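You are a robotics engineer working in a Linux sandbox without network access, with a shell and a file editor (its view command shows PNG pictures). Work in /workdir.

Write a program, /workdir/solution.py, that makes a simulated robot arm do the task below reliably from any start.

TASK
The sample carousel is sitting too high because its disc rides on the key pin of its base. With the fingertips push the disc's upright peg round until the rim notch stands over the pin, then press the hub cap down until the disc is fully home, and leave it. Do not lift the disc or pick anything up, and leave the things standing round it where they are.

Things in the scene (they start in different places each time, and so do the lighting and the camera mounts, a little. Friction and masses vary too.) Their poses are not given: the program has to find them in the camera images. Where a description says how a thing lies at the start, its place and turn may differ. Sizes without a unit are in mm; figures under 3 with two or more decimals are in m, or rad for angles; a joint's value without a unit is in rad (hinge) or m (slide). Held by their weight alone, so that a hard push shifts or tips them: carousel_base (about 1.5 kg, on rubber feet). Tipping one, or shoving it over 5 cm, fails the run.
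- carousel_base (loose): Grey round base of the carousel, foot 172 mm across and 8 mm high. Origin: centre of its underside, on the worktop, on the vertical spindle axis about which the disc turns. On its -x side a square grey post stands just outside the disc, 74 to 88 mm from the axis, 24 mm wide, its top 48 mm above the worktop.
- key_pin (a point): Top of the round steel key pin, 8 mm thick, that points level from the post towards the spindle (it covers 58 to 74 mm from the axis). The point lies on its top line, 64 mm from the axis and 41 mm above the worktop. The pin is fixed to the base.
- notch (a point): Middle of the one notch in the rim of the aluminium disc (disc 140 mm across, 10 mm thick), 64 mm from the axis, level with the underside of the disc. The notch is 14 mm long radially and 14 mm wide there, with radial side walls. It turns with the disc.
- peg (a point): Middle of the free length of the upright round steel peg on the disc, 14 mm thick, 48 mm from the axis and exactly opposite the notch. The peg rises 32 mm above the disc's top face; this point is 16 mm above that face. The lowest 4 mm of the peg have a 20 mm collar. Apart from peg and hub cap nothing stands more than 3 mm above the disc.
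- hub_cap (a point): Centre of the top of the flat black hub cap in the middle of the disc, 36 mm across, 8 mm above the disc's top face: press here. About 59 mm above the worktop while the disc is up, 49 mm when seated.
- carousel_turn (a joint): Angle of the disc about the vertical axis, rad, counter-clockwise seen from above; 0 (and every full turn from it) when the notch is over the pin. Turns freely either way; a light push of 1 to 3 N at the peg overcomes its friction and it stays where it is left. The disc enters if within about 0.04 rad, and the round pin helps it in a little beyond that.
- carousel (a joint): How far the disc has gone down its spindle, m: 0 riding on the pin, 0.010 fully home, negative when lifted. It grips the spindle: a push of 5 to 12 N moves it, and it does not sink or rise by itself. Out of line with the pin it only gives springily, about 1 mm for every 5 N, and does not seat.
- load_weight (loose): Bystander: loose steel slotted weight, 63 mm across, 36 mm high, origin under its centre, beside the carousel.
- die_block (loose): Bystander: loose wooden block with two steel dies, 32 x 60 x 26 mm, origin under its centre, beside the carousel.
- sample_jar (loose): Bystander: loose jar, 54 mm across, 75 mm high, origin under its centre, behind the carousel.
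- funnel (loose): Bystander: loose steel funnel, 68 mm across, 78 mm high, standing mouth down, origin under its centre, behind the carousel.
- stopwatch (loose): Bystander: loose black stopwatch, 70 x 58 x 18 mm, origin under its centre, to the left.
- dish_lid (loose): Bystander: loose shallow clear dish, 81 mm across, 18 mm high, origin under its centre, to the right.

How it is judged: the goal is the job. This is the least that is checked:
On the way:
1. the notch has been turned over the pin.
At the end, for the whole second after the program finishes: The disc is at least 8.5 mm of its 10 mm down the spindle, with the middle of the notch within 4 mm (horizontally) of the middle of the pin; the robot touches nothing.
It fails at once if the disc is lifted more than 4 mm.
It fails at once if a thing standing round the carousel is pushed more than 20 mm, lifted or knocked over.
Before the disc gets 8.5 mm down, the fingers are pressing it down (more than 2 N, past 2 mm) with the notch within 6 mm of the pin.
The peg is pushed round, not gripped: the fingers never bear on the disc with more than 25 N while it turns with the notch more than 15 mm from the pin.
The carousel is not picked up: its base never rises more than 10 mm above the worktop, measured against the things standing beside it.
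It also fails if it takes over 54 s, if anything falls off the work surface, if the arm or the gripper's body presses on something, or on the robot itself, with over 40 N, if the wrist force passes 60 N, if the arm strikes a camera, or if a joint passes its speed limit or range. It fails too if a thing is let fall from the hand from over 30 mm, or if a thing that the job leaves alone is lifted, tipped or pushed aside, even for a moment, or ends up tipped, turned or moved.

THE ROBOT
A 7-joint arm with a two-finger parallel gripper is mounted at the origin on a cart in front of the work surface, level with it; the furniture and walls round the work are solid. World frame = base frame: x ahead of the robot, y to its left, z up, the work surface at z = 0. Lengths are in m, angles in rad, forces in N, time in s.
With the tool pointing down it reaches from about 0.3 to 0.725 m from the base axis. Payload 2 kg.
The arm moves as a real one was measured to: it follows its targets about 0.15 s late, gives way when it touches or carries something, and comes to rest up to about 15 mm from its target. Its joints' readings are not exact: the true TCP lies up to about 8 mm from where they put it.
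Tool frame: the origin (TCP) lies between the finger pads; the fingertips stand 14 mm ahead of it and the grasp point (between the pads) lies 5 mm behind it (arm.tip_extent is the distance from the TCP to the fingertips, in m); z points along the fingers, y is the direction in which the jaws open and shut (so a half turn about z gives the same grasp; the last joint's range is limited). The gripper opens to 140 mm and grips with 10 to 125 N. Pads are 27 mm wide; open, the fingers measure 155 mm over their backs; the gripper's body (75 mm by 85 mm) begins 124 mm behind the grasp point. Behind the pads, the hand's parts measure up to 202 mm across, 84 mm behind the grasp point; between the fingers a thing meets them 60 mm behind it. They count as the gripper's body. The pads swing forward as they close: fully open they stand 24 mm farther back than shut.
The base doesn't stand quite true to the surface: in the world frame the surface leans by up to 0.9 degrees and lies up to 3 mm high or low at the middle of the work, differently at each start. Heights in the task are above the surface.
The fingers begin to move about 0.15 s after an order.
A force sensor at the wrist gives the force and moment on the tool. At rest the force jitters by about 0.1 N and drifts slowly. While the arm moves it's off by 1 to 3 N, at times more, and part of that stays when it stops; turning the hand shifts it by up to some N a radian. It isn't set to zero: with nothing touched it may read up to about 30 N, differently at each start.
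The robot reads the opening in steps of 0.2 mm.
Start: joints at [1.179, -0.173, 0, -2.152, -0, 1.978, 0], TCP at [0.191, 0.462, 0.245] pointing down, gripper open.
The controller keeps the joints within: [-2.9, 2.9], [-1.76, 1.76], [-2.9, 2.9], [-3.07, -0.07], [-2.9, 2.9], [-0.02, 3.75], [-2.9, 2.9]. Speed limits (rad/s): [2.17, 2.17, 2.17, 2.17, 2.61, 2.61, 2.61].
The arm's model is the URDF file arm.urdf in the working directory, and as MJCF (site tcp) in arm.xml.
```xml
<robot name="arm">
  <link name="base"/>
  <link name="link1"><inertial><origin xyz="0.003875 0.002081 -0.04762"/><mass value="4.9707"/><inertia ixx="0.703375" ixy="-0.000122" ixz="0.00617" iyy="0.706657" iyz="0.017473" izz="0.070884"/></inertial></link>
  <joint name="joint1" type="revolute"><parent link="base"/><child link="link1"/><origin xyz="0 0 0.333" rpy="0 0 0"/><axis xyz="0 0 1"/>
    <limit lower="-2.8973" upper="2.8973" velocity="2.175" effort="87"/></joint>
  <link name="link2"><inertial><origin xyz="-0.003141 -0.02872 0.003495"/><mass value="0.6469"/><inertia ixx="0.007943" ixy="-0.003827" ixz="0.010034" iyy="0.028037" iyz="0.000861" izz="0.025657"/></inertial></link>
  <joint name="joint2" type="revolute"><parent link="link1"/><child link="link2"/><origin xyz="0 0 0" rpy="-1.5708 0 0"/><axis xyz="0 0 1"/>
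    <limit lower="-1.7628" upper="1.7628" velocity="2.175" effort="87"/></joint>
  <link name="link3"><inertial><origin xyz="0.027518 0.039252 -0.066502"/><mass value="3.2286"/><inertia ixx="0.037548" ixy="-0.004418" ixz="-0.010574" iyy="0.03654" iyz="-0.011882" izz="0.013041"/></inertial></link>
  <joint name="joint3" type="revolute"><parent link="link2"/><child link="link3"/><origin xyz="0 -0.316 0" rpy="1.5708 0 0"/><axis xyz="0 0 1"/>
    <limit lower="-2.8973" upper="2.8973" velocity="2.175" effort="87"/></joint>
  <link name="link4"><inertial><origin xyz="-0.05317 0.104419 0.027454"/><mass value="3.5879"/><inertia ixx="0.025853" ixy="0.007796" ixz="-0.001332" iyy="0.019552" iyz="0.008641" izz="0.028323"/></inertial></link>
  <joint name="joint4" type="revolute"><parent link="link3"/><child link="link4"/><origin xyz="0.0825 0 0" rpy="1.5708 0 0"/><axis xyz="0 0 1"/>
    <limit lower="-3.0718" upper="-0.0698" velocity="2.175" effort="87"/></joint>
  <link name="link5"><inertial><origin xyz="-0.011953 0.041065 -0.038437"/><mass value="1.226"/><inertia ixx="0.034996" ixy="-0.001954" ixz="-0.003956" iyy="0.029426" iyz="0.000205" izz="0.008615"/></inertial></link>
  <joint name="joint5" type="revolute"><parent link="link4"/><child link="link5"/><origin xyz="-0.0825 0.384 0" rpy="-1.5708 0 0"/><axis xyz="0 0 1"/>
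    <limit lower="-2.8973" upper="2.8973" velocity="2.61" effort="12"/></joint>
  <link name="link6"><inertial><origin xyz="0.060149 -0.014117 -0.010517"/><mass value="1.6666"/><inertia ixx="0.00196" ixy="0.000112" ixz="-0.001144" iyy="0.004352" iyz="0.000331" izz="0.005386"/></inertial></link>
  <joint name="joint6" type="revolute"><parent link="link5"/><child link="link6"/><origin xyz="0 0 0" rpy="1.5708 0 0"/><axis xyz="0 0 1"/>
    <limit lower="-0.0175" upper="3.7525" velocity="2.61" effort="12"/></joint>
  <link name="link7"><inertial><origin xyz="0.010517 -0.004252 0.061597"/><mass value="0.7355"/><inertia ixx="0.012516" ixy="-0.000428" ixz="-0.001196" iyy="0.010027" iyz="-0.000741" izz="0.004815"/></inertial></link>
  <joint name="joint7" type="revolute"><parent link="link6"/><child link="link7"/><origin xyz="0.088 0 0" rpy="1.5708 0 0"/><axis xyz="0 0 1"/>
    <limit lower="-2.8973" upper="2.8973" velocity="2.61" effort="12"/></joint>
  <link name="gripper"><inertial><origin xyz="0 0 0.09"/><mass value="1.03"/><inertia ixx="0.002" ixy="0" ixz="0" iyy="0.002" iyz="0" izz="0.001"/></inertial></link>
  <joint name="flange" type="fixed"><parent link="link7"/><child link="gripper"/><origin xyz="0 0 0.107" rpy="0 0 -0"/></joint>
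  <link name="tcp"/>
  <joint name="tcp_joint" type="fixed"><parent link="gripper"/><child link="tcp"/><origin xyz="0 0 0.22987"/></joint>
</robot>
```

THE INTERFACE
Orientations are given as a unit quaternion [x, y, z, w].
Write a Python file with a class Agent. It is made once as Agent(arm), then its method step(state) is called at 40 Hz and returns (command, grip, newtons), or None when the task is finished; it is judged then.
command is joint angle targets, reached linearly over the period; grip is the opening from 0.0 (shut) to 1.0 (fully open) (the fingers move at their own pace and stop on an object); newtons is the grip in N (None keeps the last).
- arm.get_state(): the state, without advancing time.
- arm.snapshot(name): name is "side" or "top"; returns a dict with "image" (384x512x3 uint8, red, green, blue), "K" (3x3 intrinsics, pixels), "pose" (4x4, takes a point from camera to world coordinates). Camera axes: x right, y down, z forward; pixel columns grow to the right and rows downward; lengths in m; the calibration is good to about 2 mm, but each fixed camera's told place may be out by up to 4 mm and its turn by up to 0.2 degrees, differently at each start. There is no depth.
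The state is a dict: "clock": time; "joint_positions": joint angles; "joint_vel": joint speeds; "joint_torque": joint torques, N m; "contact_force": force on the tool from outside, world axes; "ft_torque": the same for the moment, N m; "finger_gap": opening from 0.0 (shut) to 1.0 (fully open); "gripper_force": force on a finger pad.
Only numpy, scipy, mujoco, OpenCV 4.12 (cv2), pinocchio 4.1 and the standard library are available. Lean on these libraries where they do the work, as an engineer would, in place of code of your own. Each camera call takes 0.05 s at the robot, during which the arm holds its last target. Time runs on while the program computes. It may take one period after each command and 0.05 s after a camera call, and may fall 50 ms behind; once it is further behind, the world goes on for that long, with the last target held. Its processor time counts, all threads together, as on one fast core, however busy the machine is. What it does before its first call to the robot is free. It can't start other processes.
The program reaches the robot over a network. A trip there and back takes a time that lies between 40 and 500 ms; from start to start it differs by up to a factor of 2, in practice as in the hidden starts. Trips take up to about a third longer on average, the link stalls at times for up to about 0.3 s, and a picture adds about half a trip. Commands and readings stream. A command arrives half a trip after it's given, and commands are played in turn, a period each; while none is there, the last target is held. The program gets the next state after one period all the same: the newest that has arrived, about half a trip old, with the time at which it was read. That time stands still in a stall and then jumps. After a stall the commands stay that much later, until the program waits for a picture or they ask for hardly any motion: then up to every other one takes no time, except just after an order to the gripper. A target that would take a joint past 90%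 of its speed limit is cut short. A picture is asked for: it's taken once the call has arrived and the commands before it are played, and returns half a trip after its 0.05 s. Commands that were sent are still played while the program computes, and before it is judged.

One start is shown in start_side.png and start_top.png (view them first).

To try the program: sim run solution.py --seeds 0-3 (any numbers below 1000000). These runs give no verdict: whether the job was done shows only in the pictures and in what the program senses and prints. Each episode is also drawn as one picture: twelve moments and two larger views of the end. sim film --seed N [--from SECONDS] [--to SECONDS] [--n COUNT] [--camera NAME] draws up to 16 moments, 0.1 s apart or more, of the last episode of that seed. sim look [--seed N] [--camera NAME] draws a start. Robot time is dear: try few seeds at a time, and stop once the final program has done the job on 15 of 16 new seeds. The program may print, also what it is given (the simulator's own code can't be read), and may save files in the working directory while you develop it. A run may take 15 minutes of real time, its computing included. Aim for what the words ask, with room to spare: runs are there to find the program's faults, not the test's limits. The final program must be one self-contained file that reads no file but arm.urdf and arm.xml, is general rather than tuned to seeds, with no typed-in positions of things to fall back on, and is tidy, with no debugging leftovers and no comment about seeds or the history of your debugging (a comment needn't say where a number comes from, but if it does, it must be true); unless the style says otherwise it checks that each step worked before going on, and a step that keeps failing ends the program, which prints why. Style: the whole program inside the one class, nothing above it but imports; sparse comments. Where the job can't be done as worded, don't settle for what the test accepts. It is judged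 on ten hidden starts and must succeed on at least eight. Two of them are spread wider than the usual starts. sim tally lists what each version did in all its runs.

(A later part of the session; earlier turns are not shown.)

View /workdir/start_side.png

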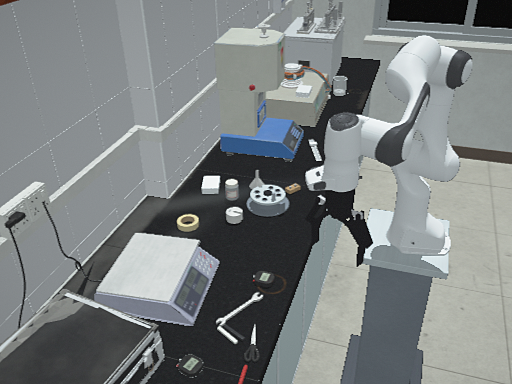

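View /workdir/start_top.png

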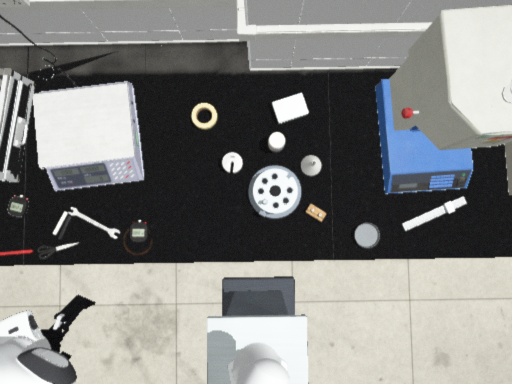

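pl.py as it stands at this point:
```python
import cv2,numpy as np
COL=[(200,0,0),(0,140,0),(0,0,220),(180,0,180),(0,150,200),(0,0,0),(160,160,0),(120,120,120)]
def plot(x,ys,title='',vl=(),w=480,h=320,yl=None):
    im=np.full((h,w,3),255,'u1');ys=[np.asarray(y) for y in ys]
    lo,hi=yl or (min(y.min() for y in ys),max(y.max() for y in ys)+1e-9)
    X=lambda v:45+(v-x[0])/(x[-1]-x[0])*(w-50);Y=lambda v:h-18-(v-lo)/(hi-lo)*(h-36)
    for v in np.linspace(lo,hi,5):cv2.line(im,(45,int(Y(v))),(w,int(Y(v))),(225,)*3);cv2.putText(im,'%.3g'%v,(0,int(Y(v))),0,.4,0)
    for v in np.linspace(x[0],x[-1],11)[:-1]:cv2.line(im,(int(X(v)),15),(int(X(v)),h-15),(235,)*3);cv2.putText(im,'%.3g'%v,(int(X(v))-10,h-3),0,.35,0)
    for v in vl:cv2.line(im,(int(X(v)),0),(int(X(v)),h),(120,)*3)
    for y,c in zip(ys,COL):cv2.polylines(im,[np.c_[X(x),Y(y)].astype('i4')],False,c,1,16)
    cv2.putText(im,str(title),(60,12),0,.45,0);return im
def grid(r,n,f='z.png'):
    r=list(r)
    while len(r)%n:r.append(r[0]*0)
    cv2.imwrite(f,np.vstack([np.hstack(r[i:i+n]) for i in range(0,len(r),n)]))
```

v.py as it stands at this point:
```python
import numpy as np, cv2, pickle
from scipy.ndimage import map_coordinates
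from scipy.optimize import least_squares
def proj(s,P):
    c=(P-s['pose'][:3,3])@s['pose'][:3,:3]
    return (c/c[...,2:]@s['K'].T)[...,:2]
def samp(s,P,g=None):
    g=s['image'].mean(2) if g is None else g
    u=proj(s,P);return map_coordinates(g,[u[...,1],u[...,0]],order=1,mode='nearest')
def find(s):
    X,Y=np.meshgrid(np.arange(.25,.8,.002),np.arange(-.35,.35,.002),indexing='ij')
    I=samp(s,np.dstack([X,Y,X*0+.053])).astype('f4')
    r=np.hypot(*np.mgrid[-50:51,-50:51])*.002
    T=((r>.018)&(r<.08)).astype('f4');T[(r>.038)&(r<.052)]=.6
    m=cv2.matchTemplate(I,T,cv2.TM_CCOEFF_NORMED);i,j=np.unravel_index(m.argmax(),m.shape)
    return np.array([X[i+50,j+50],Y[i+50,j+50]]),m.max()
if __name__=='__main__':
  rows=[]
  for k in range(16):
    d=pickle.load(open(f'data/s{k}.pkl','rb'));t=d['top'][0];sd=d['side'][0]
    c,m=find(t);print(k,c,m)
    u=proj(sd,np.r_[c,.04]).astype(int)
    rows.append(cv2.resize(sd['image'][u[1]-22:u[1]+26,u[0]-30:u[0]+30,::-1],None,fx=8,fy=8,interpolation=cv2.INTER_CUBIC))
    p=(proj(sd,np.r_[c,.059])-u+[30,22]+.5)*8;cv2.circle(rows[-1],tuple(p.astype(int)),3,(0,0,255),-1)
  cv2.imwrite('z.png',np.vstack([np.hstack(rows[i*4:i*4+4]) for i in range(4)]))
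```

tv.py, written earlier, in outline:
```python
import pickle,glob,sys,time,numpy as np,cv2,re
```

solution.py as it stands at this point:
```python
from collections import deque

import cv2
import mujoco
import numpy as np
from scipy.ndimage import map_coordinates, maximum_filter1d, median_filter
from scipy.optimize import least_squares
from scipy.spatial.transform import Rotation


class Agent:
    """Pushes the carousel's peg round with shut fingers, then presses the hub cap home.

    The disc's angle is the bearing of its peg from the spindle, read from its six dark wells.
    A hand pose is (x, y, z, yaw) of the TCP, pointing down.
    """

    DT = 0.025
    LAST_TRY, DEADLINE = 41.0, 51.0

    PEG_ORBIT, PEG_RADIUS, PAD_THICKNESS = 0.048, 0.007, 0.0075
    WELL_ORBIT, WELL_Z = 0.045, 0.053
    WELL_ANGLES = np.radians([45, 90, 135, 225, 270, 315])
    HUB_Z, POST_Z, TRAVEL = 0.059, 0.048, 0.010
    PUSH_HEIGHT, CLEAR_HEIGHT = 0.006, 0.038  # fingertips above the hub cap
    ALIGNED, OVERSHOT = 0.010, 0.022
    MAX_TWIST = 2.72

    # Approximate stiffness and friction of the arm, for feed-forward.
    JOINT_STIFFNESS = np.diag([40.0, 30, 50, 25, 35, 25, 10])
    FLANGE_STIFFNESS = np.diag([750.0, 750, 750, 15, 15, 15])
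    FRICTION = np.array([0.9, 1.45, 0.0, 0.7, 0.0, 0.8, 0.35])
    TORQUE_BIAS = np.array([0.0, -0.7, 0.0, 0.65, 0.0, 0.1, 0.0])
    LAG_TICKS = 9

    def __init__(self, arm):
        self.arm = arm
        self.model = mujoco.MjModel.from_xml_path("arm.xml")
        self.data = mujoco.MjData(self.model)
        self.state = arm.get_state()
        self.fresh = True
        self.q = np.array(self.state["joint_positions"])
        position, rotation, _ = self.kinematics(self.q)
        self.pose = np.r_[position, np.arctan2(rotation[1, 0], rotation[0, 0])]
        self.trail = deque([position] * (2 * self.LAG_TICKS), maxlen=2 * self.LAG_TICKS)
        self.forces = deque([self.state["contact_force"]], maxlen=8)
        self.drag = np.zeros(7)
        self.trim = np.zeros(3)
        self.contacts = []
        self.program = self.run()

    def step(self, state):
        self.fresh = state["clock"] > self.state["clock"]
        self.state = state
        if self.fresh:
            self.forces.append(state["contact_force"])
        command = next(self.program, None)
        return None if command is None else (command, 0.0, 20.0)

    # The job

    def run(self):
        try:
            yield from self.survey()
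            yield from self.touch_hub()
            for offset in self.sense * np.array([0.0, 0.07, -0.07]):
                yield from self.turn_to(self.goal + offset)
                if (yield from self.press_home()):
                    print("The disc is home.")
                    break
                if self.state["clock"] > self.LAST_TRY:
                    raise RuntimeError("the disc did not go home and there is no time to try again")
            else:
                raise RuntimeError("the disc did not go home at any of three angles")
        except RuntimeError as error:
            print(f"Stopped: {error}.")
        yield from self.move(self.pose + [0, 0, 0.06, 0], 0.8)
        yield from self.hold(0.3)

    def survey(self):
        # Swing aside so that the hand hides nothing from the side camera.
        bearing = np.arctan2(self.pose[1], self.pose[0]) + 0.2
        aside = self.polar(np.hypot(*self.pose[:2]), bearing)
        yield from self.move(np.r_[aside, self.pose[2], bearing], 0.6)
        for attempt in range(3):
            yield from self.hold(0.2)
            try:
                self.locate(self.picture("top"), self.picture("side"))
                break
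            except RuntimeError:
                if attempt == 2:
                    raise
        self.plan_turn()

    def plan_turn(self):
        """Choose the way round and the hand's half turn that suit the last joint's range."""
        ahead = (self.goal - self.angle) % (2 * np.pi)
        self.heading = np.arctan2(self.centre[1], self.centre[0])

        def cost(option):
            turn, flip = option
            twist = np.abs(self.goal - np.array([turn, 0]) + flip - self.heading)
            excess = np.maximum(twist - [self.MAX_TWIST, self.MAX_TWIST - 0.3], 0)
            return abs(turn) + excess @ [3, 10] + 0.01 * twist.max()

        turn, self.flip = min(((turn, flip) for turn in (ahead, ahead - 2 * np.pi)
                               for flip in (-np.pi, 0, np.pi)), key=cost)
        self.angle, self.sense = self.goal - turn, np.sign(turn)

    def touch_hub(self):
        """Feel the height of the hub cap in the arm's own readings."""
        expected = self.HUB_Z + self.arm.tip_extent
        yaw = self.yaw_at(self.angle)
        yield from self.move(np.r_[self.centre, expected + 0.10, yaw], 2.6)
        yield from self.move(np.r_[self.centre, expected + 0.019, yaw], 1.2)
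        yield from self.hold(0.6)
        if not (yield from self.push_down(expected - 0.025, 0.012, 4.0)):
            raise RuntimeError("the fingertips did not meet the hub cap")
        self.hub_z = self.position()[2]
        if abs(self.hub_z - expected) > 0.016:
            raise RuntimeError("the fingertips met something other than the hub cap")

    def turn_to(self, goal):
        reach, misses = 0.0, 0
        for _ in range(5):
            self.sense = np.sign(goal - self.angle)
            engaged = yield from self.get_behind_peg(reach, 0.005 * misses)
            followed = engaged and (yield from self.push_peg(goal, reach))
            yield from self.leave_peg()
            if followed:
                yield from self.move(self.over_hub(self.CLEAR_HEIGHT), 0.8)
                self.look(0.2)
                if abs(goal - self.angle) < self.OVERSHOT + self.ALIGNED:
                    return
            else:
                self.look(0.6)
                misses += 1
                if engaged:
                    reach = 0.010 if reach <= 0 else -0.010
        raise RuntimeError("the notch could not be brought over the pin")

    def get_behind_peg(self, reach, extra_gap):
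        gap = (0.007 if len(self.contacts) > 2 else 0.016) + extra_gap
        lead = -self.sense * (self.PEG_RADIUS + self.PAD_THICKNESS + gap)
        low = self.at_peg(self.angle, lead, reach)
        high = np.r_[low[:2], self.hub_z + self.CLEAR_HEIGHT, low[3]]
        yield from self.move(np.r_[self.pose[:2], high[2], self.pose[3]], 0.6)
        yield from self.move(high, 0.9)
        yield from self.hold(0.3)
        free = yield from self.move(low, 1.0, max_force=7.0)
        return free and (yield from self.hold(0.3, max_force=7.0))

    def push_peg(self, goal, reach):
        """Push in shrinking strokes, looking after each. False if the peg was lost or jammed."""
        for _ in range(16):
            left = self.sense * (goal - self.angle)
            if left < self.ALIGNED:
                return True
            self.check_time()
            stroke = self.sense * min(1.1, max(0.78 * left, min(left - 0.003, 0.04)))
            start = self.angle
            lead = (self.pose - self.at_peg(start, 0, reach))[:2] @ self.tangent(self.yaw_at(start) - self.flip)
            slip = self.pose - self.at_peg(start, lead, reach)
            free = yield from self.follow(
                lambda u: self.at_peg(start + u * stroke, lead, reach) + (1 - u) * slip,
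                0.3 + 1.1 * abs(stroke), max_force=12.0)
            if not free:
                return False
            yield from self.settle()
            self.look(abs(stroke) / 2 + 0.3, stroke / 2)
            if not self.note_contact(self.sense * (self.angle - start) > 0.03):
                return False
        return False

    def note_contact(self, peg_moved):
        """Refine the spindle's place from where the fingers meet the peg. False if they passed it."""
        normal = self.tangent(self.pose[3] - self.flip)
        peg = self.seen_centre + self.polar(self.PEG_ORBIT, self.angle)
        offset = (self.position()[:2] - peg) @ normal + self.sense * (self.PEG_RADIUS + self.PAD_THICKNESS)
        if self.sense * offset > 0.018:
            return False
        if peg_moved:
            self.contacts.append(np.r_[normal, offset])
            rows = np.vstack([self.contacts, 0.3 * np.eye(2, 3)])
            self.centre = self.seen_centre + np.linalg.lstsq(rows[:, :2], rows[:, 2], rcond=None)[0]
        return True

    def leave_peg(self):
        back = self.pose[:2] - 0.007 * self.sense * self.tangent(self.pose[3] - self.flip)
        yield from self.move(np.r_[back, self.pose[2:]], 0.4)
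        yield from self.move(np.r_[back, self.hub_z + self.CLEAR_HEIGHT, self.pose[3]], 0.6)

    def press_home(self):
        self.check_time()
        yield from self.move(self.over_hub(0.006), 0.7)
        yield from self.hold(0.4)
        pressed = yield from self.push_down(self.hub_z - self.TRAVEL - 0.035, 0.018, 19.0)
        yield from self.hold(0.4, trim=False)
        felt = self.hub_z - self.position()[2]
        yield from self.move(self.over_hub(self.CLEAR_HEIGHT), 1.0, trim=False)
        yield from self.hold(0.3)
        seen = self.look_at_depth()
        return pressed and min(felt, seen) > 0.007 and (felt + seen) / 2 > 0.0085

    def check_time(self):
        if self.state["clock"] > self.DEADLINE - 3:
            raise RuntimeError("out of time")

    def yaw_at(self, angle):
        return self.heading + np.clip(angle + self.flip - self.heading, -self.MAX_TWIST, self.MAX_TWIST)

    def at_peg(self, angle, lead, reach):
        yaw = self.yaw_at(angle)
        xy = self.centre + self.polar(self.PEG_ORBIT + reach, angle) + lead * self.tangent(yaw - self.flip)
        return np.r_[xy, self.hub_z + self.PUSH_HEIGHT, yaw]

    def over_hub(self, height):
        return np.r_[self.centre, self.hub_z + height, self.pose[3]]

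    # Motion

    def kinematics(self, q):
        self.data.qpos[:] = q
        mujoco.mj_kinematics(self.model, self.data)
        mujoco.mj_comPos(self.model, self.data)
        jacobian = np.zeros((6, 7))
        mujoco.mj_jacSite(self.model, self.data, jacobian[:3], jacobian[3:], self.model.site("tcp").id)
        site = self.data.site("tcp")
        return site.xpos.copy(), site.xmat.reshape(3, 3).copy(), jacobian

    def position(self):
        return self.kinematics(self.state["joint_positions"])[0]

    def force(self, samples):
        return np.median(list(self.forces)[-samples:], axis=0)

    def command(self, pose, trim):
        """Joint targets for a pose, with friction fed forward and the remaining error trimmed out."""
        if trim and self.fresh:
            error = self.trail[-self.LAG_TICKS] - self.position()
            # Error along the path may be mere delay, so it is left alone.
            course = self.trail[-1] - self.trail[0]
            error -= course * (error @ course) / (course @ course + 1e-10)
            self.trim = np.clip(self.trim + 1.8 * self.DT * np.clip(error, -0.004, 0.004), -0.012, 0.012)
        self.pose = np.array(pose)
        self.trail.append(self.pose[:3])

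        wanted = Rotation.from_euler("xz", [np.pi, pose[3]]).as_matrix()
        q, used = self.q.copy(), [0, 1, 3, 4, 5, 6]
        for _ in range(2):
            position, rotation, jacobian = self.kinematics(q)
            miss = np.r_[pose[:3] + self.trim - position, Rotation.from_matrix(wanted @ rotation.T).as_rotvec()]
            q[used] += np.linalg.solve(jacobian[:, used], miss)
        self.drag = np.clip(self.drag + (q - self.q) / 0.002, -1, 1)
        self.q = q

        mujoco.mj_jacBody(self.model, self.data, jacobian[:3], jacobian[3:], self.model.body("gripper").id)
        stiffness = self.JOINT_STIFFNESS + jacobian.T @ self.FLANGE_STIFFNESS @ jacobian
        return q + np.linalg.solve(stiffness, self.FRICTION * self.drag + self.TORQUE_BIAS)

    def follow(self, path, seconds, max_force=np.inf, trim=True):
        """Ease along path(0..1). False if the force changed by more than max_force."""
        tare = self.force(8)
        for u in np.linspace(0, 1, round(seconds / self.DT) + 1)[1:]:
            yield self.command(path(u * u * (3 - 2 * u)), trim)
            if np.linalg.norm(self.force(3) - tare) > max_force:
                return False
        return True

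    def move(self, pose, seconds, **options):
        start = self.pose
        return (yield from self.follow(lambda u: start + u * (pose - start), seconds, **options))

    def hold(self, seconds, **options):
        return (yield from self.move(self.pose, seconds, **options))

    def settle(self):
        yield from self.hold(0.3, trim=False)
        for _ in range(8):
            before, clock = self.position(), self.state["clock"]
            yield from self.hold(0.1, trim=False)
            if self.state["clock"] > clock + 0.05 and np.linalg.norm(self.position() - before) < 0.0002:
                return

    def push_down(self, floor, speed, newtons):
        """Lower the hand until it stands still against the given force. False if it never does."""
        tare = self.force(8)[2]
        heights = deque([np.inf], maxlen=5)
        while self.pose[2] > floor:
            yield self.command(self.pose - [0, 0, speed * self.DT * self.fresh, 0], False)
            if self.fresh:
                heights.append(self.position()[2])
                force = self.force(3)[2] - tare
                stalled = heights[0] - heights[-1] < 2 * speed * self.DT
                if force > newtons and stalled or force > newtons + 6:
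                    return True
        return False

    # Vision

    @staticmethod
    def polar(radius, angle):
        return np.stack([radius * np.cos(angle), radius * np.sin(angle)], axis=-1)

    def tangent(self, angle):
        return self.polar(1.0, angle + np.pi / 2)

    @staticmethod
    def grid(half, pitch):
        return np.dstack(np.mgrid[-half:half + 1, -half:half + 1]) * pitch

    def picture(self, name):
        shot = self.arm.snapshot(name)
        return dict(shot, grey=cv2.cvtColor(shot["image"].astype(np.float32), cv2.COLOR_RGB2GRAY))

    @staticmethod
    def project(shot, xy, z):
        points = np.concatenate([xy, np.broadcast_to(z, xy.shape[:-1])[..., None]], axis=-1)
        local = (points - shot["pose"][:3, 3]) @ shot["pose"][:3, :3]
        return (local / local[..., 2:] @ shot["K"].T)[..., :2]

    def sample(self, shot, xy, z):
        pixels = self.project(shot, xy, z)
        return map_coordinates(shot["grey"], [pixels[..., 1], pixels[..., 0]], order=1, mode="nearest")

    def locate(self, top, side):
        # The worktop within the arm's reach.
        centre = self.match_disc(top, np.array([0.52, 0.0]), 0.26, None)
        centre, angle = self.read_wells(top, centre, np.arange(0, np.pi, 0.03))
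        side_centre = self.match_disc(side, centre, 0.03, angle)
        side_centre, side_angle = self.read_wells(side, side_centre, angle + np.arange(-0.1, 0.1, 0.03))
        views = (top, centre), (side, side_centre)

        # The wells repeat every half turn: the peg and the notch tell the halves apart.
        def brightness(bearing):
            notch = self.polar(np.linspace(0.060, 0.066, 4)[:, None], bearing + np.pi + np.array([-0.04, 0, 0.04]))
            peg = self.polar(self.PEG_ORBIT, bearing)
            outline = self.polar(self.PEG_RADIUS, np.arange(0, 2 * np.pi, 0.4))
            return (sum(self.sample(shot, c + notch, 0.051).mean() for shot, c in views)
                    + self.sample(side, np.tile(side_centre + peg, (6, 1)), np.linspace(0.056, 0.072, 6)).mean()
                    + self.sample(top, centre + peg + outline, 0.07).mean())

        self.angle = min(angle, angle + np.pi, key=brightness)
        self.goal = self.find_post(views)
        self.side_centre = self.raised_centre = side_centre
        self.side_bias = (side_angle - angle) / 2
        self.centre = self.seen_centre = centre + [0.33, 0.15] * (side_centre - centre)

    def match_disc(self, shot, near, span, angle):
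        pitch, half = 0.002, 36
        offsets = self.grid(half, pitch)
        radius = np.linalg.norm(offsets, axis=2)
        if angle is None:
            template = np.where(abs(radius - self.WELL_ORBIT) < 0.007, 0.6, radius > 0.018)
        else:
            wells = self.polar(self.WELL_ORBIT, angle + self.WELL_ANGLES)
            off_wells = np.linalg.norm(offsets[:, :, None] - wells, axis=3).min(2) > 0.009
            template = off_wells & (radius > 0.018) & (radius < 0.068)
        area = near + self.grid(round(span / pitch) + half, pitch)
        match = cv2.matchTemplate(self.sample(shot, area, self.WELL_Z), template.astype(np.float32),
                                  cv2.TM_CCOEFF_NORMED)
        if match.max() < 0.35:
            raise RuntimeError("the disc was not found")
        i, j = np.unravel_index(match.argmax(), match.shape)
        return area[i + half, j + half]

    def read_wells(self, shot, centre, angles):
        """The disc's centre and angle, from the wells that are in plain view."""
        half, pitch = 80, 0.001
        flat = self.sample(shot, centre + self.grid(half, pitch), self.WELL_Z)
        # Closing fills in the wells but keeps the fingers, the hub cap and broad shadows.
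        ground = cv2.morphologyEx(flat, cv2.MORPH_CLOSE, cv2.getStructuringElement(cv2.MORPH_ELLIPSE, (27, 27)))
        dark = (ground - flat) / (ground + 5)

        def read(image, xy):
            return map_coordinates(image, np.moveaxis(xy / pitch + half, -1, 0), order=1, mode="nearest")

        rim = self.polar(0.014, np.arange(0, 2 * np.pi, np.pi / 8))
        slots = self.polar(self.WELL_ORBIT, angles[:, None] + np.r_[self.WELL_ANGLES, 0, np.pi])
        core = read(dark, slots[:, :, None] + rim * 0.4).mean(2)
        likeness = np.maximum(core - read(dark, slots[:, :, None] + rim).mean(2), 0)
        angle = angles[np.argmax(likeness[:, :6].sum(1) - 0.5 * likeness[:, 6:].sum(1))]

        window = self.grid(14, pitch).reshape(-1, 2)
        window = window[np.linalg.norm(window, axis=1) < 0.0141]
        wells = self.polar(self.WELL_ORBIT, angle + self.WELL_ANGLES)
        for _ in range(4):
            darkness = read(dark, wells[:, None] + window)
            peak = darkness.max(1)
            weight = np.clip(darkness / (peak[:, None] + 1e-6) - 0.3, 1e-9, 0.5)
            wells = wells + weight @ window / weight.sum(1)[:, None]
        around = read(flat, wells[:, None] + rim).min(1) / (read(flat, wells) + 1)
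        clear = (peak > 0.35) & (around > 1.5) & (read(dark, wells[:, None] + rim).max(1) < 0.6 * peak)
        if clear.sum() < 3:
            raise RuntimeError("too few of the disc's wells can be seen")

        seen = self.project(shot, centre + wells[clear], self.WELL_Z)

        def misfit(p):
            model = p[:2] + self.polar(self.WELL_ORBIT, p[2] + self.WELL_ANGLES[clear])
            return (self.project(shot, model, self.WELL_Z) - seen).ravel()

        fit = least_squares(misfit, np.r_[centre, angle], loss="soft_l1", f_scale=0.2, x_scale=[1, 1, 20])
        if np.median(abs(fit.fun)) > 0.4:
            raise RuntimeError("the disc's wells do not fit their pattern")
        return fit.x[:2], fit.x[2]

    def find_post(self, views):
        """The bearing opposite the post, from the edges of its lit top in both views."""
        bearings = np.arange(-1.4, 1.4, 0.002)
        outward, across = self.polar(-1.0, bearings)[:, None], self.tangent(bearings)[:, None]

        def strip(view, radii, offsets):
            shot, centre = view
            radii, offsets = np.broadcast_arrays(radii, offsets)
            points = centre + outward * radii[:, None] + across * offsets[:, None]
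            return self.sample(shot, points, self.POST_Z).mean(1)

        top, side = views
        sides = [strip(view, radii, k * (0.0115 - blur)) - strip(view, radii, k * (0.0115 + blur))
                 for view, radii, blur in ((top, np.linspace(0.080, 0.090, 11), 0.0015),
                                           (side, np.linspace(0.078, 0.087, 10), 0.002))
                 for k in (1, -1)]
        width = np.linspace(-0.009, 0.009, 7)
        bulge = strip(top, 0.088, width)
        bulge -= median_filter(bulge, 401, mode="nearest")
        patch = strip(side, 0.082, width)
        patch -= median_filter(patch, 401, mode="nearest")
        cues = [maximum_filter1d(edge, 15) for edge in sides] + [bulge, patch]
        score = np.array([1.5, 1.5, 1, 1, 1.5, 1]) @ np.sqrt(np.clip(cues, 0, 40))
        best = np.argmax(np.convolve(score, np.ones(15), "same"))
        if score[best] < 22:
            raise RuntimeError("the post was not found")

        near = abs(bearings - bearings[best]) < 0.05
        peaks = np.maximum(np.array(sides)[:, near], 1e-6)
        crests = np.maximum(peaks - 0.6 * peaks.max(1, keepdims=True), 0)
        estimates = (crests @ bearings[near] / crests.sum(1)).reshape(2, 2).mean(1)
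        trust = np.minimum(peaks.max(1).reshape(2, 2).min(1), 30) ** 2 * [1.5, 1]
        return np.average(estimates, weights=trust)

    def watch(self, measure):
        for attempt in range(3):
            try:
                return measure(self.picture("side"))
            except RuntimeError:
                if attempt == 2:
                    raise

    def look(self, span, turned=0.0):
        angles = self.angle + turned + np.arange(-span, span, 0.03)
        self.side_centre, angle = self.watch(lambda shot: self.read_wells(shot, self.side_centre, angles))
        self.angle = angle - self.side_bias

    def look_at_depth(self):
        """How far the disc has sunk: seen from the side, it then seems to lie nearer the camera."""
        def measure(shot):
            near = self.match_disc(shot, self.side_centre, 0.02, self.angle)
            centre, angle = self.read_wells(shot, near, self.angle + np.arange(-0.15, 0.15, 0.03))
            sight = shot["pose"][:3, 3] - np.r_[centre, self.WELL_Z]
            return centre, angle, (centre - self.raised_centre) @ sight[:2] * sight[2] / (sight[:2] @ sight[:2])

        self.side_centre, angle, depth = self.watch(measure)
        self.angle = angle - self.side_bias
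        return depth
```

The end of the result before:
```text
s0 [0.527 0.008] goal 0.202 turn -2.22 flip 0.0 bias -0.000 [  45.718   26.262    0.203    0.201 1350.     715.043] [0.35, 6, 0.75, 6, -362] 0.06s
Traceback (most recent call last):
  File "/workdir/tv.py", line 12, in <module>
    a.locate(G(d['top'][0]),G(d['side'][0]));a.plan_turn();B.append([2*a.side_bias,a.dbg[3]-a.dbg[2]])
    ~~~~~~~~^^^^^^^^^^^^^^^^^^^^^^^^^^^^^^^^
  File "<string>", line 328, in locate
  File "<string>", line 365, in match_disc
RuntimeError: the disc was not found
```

```bash
cd /workdir; python3 - <<'E'
s=open('/workdir/solution.py').read()
s=s.replace("pitch, half = 0.002, 36","pitch, half = 0.002, 48 if angle is None else 36").replace("0.6, radius > 0.018)","0.6, (radius > 0.018) & (radius < 0.08))")
open('/workdir/solution.py','w').write(s)
E
python3 tv.py; wc -l solution.py
```

```text
s0 [0.527 0.008] goal 0.202 turn -2.22 flip 0.0 bias -0.000 [  45.718   26.262    0.203    0.201 1350.     715.043] [0.88, 6, 0.75, 6, -362] 0.05s
s1 [0.534 0.018] goal 0.386 turn -2.22 flip 0.0 bias 0.001 [  44.605   17.915    0.385    0.387 1304.859  644.475] [0.88, 6, 0.75, 6, -314] 0.05s
s2 [0.572 0.104] goal 0.220 turn 1.69 flip 0.0 bias 0.005 [ 41.973  27.214   0.237   0.21  508.418 900.   ] [0.87, 6, 0.76, 6, 64] 0.05s
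s3 [0.553 0.034] goal 0.017 turn -1.17 flip 0.0 bias -0.004 [  43.797   24.611    0.031   -0.003 1350.     900.   ] [0.9, 6, 0.75, 5, -307] 0.04s
s4 [0.531 0.064] goal -0.062 turn 1.04 flip 0.0 bias 0.014 [  47.036   20.49    -0.057   -0.068 1350.     900.   ] [0.89, 6, 0.79, 6, 171] 0.04s
s5 [0.549 0.075] goal 0.402 turn 2.17 flip 0.0 bias -0.003 [  42.743   23.144    0.412    0.387 1350.     900.   ] [0.89, 6, 0.8, 6, 310] 0.04s
s6 [0.576 0.042] goal -0.306 turn 2.01 flip 0.0 bias -0.003 [  34.907   24.685   -0.303   -0.342 1203.507  109.409] [0.87, 6, 0.73, 6, 273] 0.05s
s7 [0.489 0.086] goal -0.711 turn -2.17 flip 0.0 bias -0.007 [  47.434   26.262   -0.707   -0.716 1350.     900.   ] [0.86, 6, 0.71, 6, -339] 0.05s
s8 [0.502 0.108] goal 0.454 turn 1.34 flip 0.0 bias 0.010 [  46.165   22.113    0.459    0.448 1350.     900.   ] [0.9, 6, 0.76, 6, 193] 0.05s
s9 [0.539 0.059] goal 0.164 turn -1.85 flip 0.0 bias 0.014 [  45.089   22.412    0.166    0.161 1350.     900.   ] [0.88, 6, 0.77, 6, -344] 0.05s
s10 [ 0.492 -0.145] goal -0.725 turn -3.20 flip 0.0 bias 0.003 [ 38.871  23.454  -0.726  -0.725 558.726 900.   ] [0.87, 6, 0.69, 6, -335] 0.05s
s11 [0.511 0.053] goal -0.760 turn -1.44 flip 0.0 bias 0.002 [  45.9     20.291   -0.744   -0.784 1350.     900.   ] [0.84, 6, 0.61, 6, -299] 0.04s
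s12 [ 0.489 -0.015] goal -0.459 turn -2.12 flip 0.0 bias 0.001 [  40.459   28.481   -0.459   -0.471 1350.       0.   ] [0.9, 6, 0.63, 6, -192] 0.05s
s13 [0.531 0.057] goal -0.123 turn -0.95 flip 0.0 bias 0.001 [  47.101   20.695   -0.118   -0.13  1350.     900.   ] [0.89, 6, 0.76, 5, -356] 0.05s
s14 [0.529 0.037] goal 0.188 turn 2.44 flip 0.0 bias -0.004 [  45.724   25.787    0.199    0.171 1350.     900.   ] [0.88, 6, 0.76, 6, 312] 0.05s
s15 [0.494 0.062] goal -0.770 turn 2.79 flip 3.1 bias -0.002 [  47.293   27.632   -0.761   -0.783 1350.     900.   ] [0.89, 6, 0.74, 5, -336] 0.05s
[ 0.002 -0.017] [0.006 0.013]
2.4248770389506484 [0.521 0.016]
(array([0.522, 0.015]), np.float64(2.4315018839173006)) 5
(array([0.521, 0.016]), np.float64(2.4258134654969346)) 5
465 solution.py
```

```bash
cd /workdir; sed -i 's/WELL_Z = 0.045, 0.053/WELL_Z = 0.045, 0.054/' solution.py; python3 tv.py | tail -4 | head -1; mkdir -p logs
cat > tail.py <<'E'

import pickle, time
Base = Agent
class Agent(Base):
    def __init__(s, arm):
        s.L=[];s.P=[];s.E=[];super().__init__(arm)
    def say(s,m): print('%5.1f %s'%(s.state['clock'],m))
    def picture(s,n):
        p=super().picture(n);s.P.append((n,s.state['clock'],getattr(s,'angle',None),{k:p[k] for k in('image','K','pose')}));return p
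    def command(s,pose,trim):
        c=super().command(pose,trim);s.L.append(np.r_[s.state['clock'],s.pose,s.position(),s.trim,s.state['contact_force'],c,s.state['joint_positions'],s.state['joint_torque']]);return c
    def plan_turn(s):
        super().plan_turn();s.say('centre %s goal %.3f turn %.2f flip %.1f bias %.3f'%(s.centre.round(3),s.goal,s.goal-s.angle,s.flip,s.side_bias))
    def look(s,*a):
        super().look(*a);s.say('left %.3f  d %s'%(s.sense*(s.goal-s.angle),(1e3*(s.centre-s.seen_centre)).round(1))+(' off %.1f'%(1e3*s.contacts[-1][2]) if s.contacts else ''))
    def push_down(s,*a):
        r=yield from super().push_down(*a);s.say('push_down %s z %.4f'%(r,s.position()[2]));return r
    def look_at_depth(s):
        d=super().look_at_depth();s.say('seen depth %.4f felt %.4f left %.3f'%(d,s.hub_z-min(l[7] for l in s.L[-90:]),s.sense*(s.goal-s.angle)));return d
    def run(s):
        yield from super().run()
        s.say('END')
        try:
            yield from s.move(np.r_[s.pose[0]-.2,s.pose[1]+.25,.22,s.pose[3]],1.3);yield from s.hold(.2)
            t=s.picture('top');s.picture('side');c,a=s.read_wells(t,s.seen_centre,s.angle+np.arange(-.3,.3,.03))
            t0=dict(s.P[0][3]);t0['grey']=cv2.cvtColor(t0['image'].astype('f4'),7);c0,_=s.read_wells(t0,s.seen_centre,np.arange(0,3.14,.03))
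            s.say('TOP left %.3f shift %s'%(s.sense*(s.goal-a),(1e3*(c-c0)).round(1)))
        except Exception as e: print(e)
        pickle.dump((np.array(s.L),s.P),open('logs/%d.pkl'%int(time.time()*10),'wb'))
E
cat > p2.py <<'E'
from pl import *;import pickle,glob,sys
r=[]
for f in sorted(glob.glob('logs/*.pkl'))[-int(sys.argv[1]):]:
    L,P=pickle.load(open(f,'rb'));t=L[:,0];k=dict(w=640,h=280)
    sh=lambda a:np.r_[np.repeat(a[:1],9,0),a[:-9]]
    r+=[plot(t,(1e3*(L[:,5:8]-sh(L[:,1:4]))).T,'xyz err',yl=(-10,10),**k),plot(t,(L[:,11:14]-L[0,11:14]).T,'F',**k),plot(t,[L[:,3]*1e3,L[:,7]*1e3,*(L[:,8:11].T*1e3+60)],'z, trim+60',yl=(40,130),**k)]
grid(r,3)
E
cat solution.py tail.py > dev.py; sim run dev.py --seeds 0-1; python3 p2.py 2
```

View /workdir/z.png

```text
[ 0.002 -0.006] [0.006 0.014]
seed 0: ran (28.08 s)
  peaks (forces smoothed over 0.04 s; joint_speed as a share of its limit): {'wrist_N': 21.7, 'joint_speed': 0.59}
  printed:
      0.8 centre [0.526 0.008] goal 0.209 turn -2.22 flip 0.0 bias 0.000
      6.8 push_down True z 0.0791
     11.8 left 1.597  d [0. 0.]
     13.9 left 0.403  d [ 4.5 -1.1] off -5.1
     15.0 left 0.093  d [ 4.1 -4.5] off -6.6
     15.9 left 0.023  d [ 3.8 -5.1] off -6.3
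     16.8 left 0.009  d [ 3.8 -5.2] off -6.0
     18.8 left 0.016  d [ 3.8 -5.2] off -6.0
     22.0 push_down True z 0.0685
     23.7 seen depth 0.0097 felt 0.0107 left 0.027
    The disc is home.
     25.0 END
     26.5 TOP left 0.013 shift [-0.4  0. ]
seed 1: ran (53.18 s)
  peaks (forces smoothed over 0.04 s; joint_speed as a share of its limit): {'wrist_N': 7.92, 'joint_speed': 0.62}
  printed:
      0.8 centre [0.534 0.018] goal 0.387 turn -2.22 flip 0.0 bias 0.001
      7.0 push_down True z 0.0765
     12.0 left 1.655  d [0. 0.]
     14.0 left 0.471  d [ 6.9 -0.4] off -7.5
     15.2 left 0.235  d [ 7.5 -8.9] off -12.7
     16.3 left 0.234  d [ 7.5 -8.9] off -12.7
     20.4 left 0.236  d [ 7.5 -8.9] off -12.7
     21.5 left 0.235  d [ 7.5 -8.9] off -12.7
     22.5 left 0.235  d [ 7.5 -8.9] off -12.7
     23.6 left 0.237  d [ 7.5 -8.9] off -12.7
     27.7 left 0.236  d [ 7.5 -8.9] off -12.7
     28.7 left 0.236  d [ 7.5 -8.9] off -12.7
     29.7 left 0.233  d [ 7.5 -8.9] off -12.7
     30.8 left 0.236  d [ 7.5 -8.9] off -12.7
     31.8 left 0.162  d [ 7.5 -8.9] off -12.7
     32.9 left 0.158  d [ 7.5 -8.9] off -12.7
     36.9 left 0.161  d [ 7.5 -8.9] off -12.7
     37.9 left 0.161  d [ 7.5 -8.9] off -12.7
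     38.9 left 0.161  d [ 7.5 -8.9] off -12.7
     39.8 left 0.160  d [ 7.5 -8.9] off -12.7
     40.8 left 0.160  d [ 7.5 -8.9] off -12.7
     42.0 left 0.162  d [ 7.5 -8.9] off -12.7
     46.0 left 0.162  d [ 7.5 -8.9] off -12.7
     47.0 left 0.162  d [ 7.5 -8.9] off -12.7
     48.0 left 0.162  d [ 7.5 -8.9] off -12.7
     48.9 left 0.162  d [ 7.5 -8.9] off -12.7
    Stopped: out of time.
     50.1 END
    the disc's wells do not fit their pattern
seed 0 drawn, picture: /workdir/pics/film_19_0.png
seed 1 drawn, picture: /workdir/pics/film_19_1.png
2 run
```

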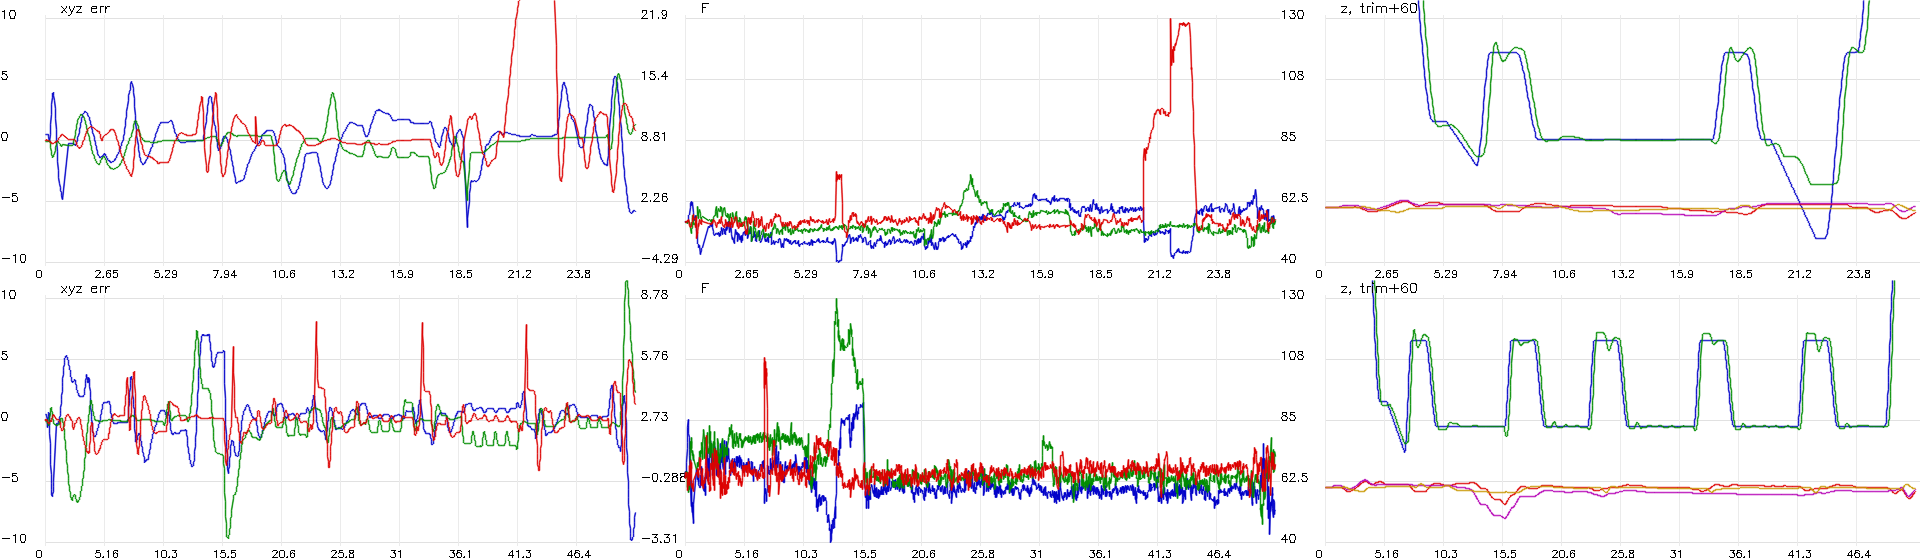

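```bash
cd /workdir; cat > p3.py <<'E'
import pickle,glob,sys,cv2,numpy as np
from pl import grid
from v import proj
L,P=pickle.load(open(sorted(glob.glob('logs/*.pkl'))[-int(sys.argv[1])],'rb'))
r=[];c=L[260,1:3]
for n,t,a,p in P[:int(sys.argv[2])]:
    u=proj(p,np.r_[c,.06]).astype(int)
    im=cv2.resize(p['image'][u[1]-35:u[1]+30,u[0]-35:u[0]+35,::-1],None,fx=6,fy=6,interpolation=2);im=(255*(im/255)**.7).astype('u1')
    i=np.searchsorted(L[:,0],t).clip(0,len(L)-1);q=(proj(p,L[i,5:8]-[0,0,.014])-u+35.5)*6;cv2.circle(im,tuple(q.astype(int)),3,(0,0,255),-1)
    cv2.putText(im,'%.1f'%t,(5,20),0,.6,(0,255,255));r.append(im)
grid(r,4)
E
python3 p3.py 1 16; sim film --seed 1 --from 12 --to 17 --n 12
```

View /workdir/z.png

View /workdir/pics/film_19_1.png

```text
picture: /workdir/pics/part_0_1.png
```

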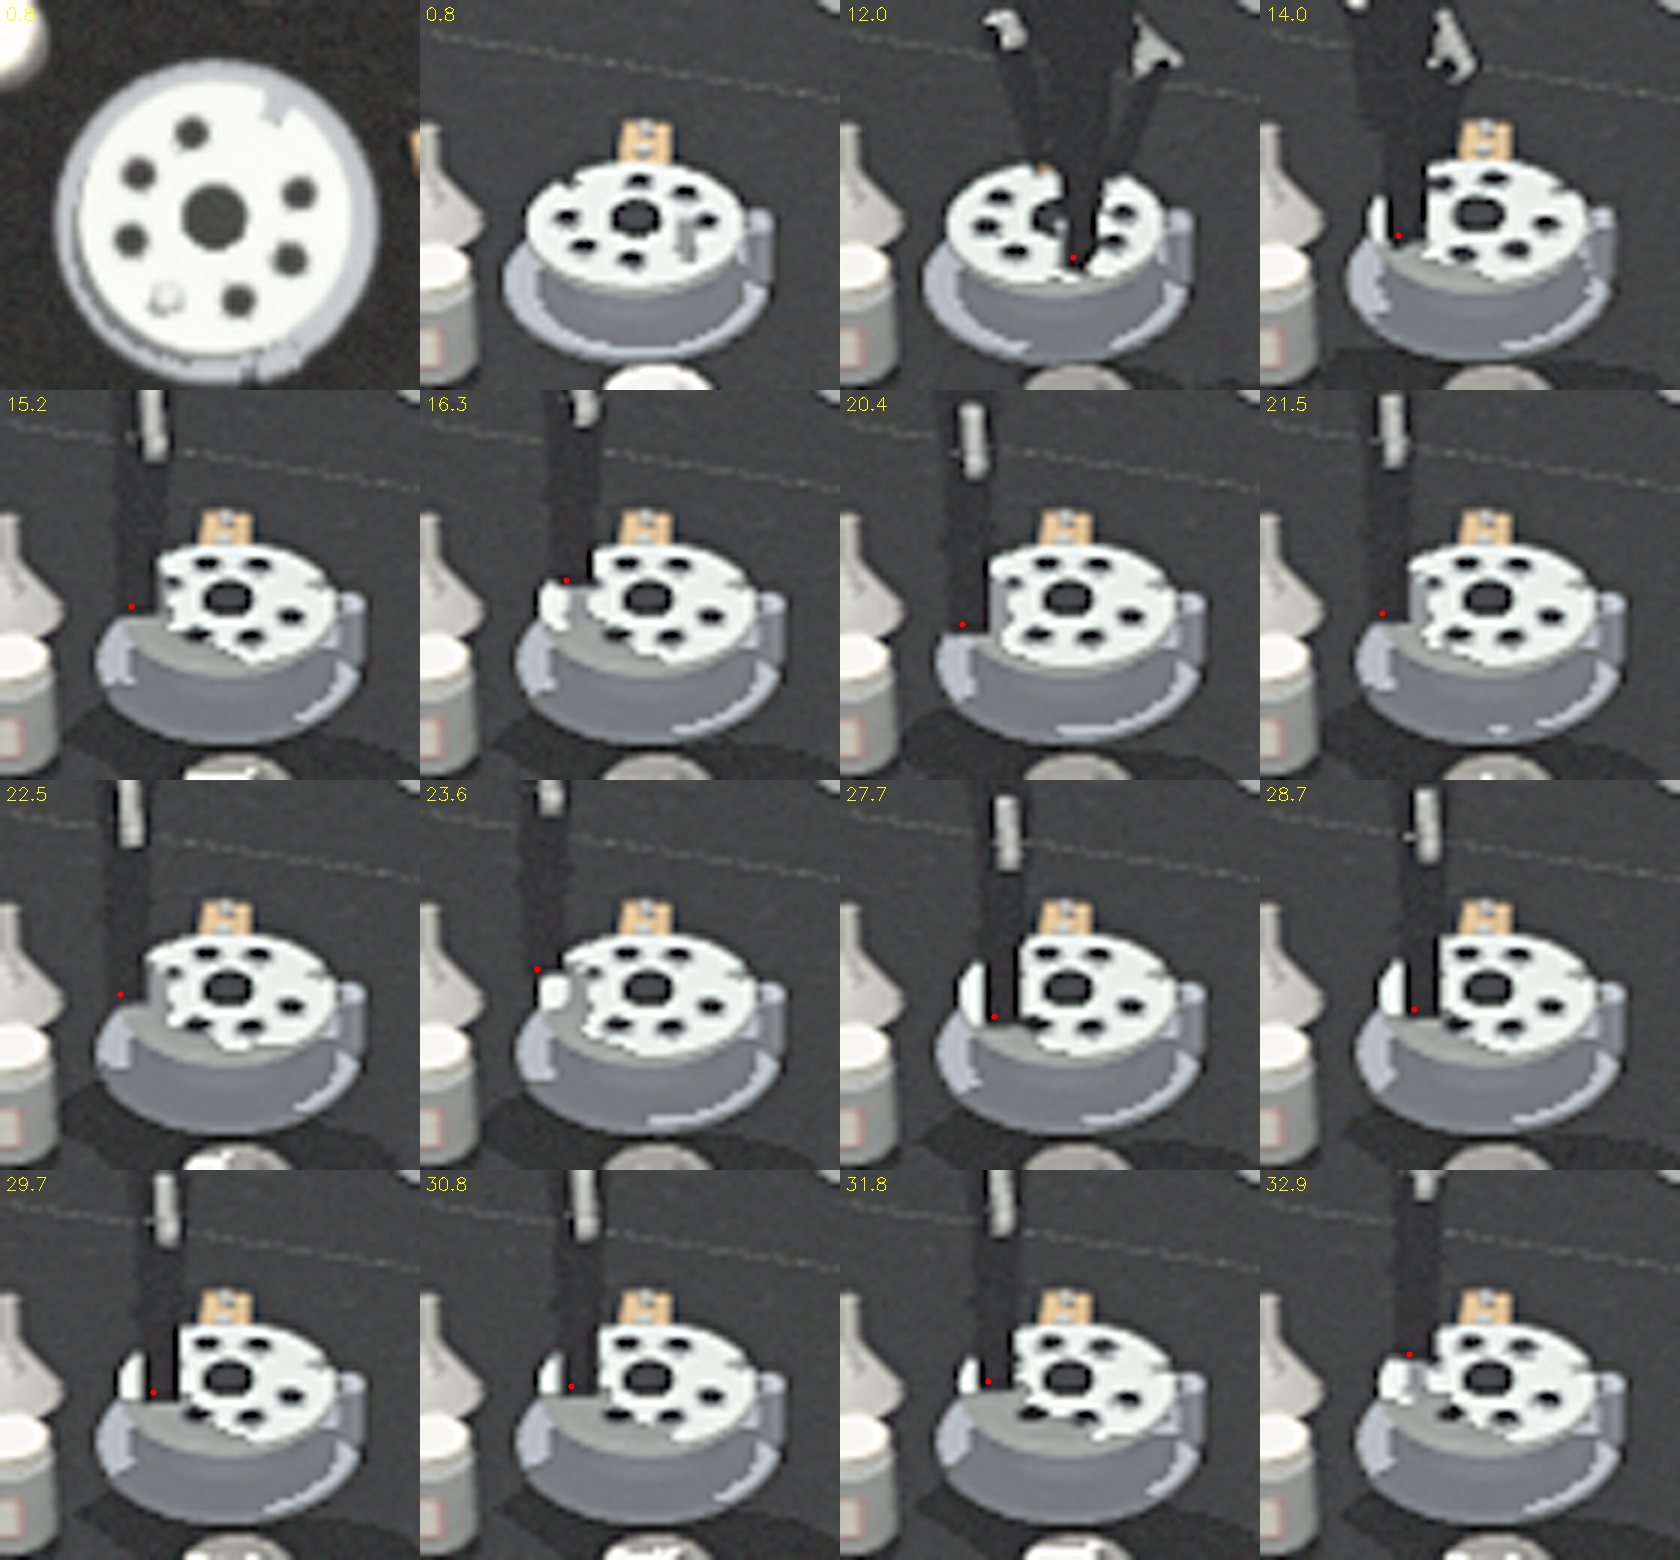

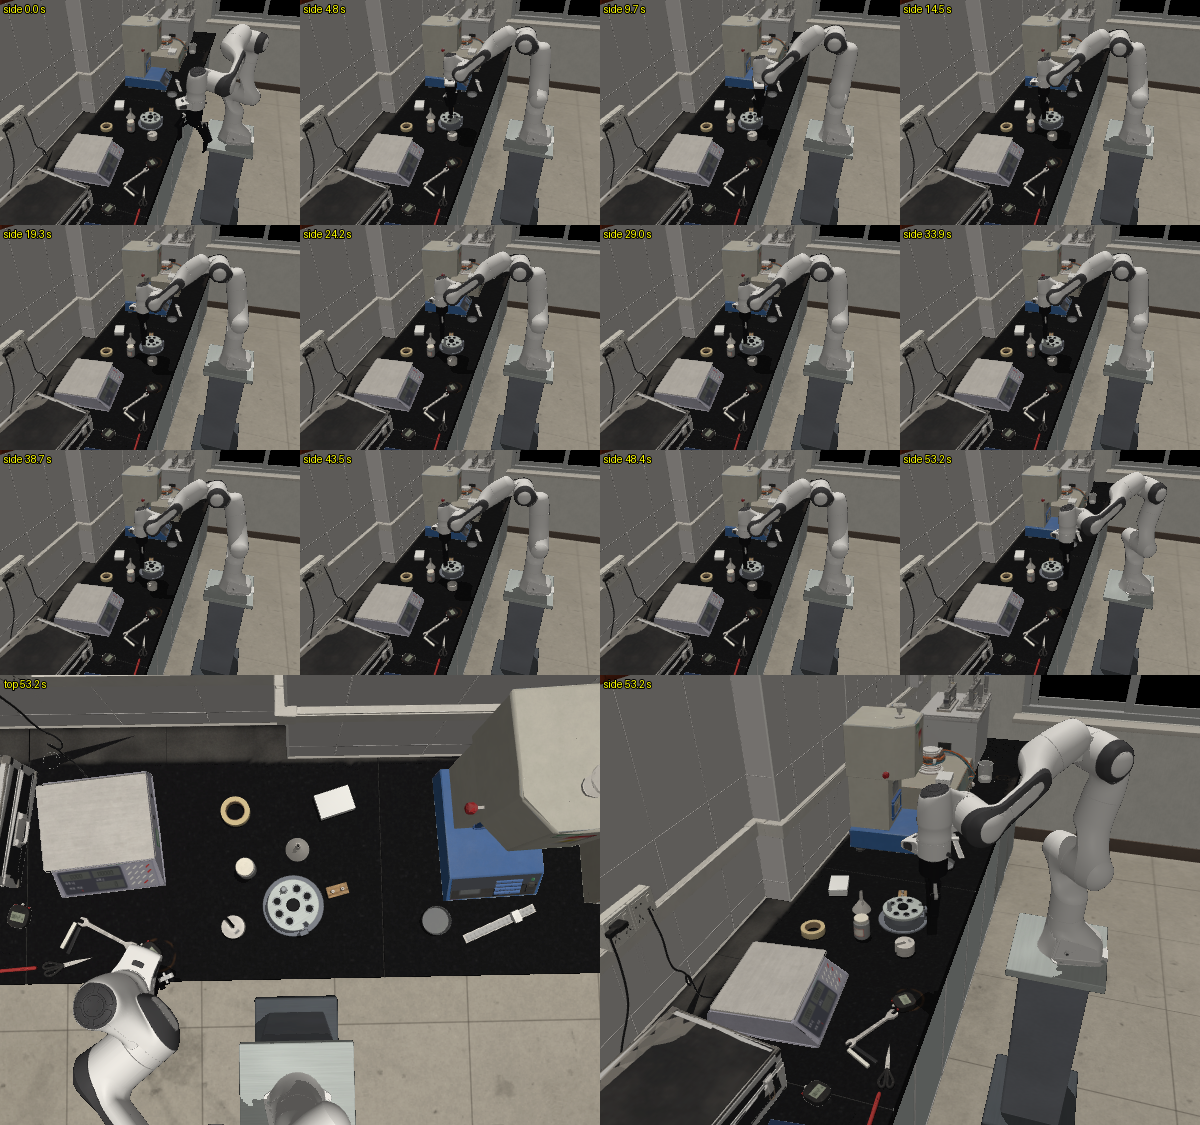

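```bash
cd /workdir; cat > p4.py <<'E'
import sys;from tv import *
for f in sorted(glob.glob('logs/*.pkl'))[-int(sys.argv[1]):]:
    L,P=pickle.load(open(f,'rb'));a=new();a.locate(G(P[0][3]),G(P[1][3]));print(f,a.centre,a.side_centre)
    for k in range(2,min(len(P)-1,14)):
        t=P[k][1];ang=P[k+1][2];i=np.searchsorted(L[:,0],t).clip(0,len(L)-1)
        r=a.polar(1,ang);T=a.tangent(ang);f=lambda p:np.array([(p-a.centre)@r,(p-a.centre)@T])*1e3
        F=L[i,11:14]-L[0,11:14]
        print('%.1f ang %.3f yaw %.3f'%(t,ang,L[i,4]),'ref',f(L[i,1:3]).round(1),'meas',f(L[i,5:7]).round(1),'F r,t',np.array([F[:2]@r,F[:2]@T]).round(1),a.read_wells(G(P[k][3]),a.side_centre,ang+np.arange(-.1,.1,.03))[0])
E
python3 p4.py 2
```

```text
logs/17992222264.pkl [0.526 0.008] [0.521 0.017]
11.8 ang 1.805 yaw 1.324 ref [56.7  4.8] meas [57.   5.9] F r,t [1.2 1.4] [0.521 0.017]
13.9 ang 0.612 yaw 0.703 ref [50.   9.8] meas [50.4  8.2] F r,t [0.9 0.2] [0.521 0.016]
15.0 ang 0.302 yaw 0.296 ref [50.7 10.2] meas [52.5  8.2] F r,t [ 1.7 -0.1] [0.521 0.017]
15.9 ang 0.232 yaw 0.229 ref [50.6 10.2] meas [51.9  8.4] F r,t [2.6 0.6] [0.521 0.016]
16.8 ang 0.218 yaw 0.212 ref [50.7 10. ] meas [51.7  8.4] F r,t [2.7 0.6] [0.521 0.016]
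18.8 ang 0.224 yaw 0.212 ref [ 2.5 -5.9] meas [ 9.6 -4.1] F r,t [ 1.  -1.5] [0.521 0.016]
23.7 ang 0.235 yaw 0.212 ref [ 2.5 -6. ] meas [ 3.9 -6.1] F r,t [ 1.2 -1.4] [0.517 0.03 ]
26.5 ang 0.235 yaw 0.212 ref [-133.7  283.8] meas [-138.9  286. ] F r,t [0.1 0.1] [0.529 0.006]
logs/17992222609.pkl [0.534 0.018] [0.535 0.012]
12.0 ang 2.042 yaw 1.508 ref [56.8  1.8] meas [57.6  2.4] F r,t [0.8 0.7] [0.534 0.013]
14.0 ang 0.859 yaw 0.940 ref [51.4  6.2] meas [57.9  2.7] F r,t [6.6 2.1] [0.534 0.007]
15.2 ang 0.623 yaw 0.491 ref [50.8 -0.2] meas [53.7 -5.8] F r,t [5.4 1.8] [ 0.53  -0.001]
16.3 ang 0.621 yaw 0.491 ref [51.7  6.7] meas [46.   1.6] F r,t [-0.5  0.2] [ 0.53  -0.001]
20.4 ang 0.623 yaw 0.439 ref [64.4 12.6] meas [65.1 11.5] F r,t [-0.5  0.3] [ 0.53  -0.001]
21.5 ang 0.623 yaw 0.439 ref [62.3  1.6] meas [62.   0.4] F r,t [-0.7  0.3] [ 0.53  -0.001]
22.5 ang 0.622 yaw 0.439 ref [60.4 -9. ] meas [ 60.  -10.3] F r,t [-0.5  0.2] [ 0.53  -0.001]
23.6 ang 0.624 yaw 0.439 ref [61.6 -2.3] meas [63.6 -2.5] F r,t [-0.8  0.1] [ 0.53  -0.001]
27.7 ang 0.623 yaw 0.439 ref [45.6 21.3] meas [46.5 20.3] F r,t [-0.6  0.3] [ 0.53  -0.001]
28.7 ang 0.624 yaw 0.439 ref [44.3 13.7] meas [43.9 12.8] F r,t [-1.   0.3] [ 0.53  -0.001]
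29.7 ang 0.620 yaw 0.439 ref [42.9  6.5] meas [42.6  5.5] F r,t [-0.6  0.4] [ 0.53  -0.002]
30.8 ang 0.624 yaw 0.439 ref [41.6 -0.8] meas [41.4 -1.7] F r,t [-0.4  0.7] [ 0.53  -0.001]
```

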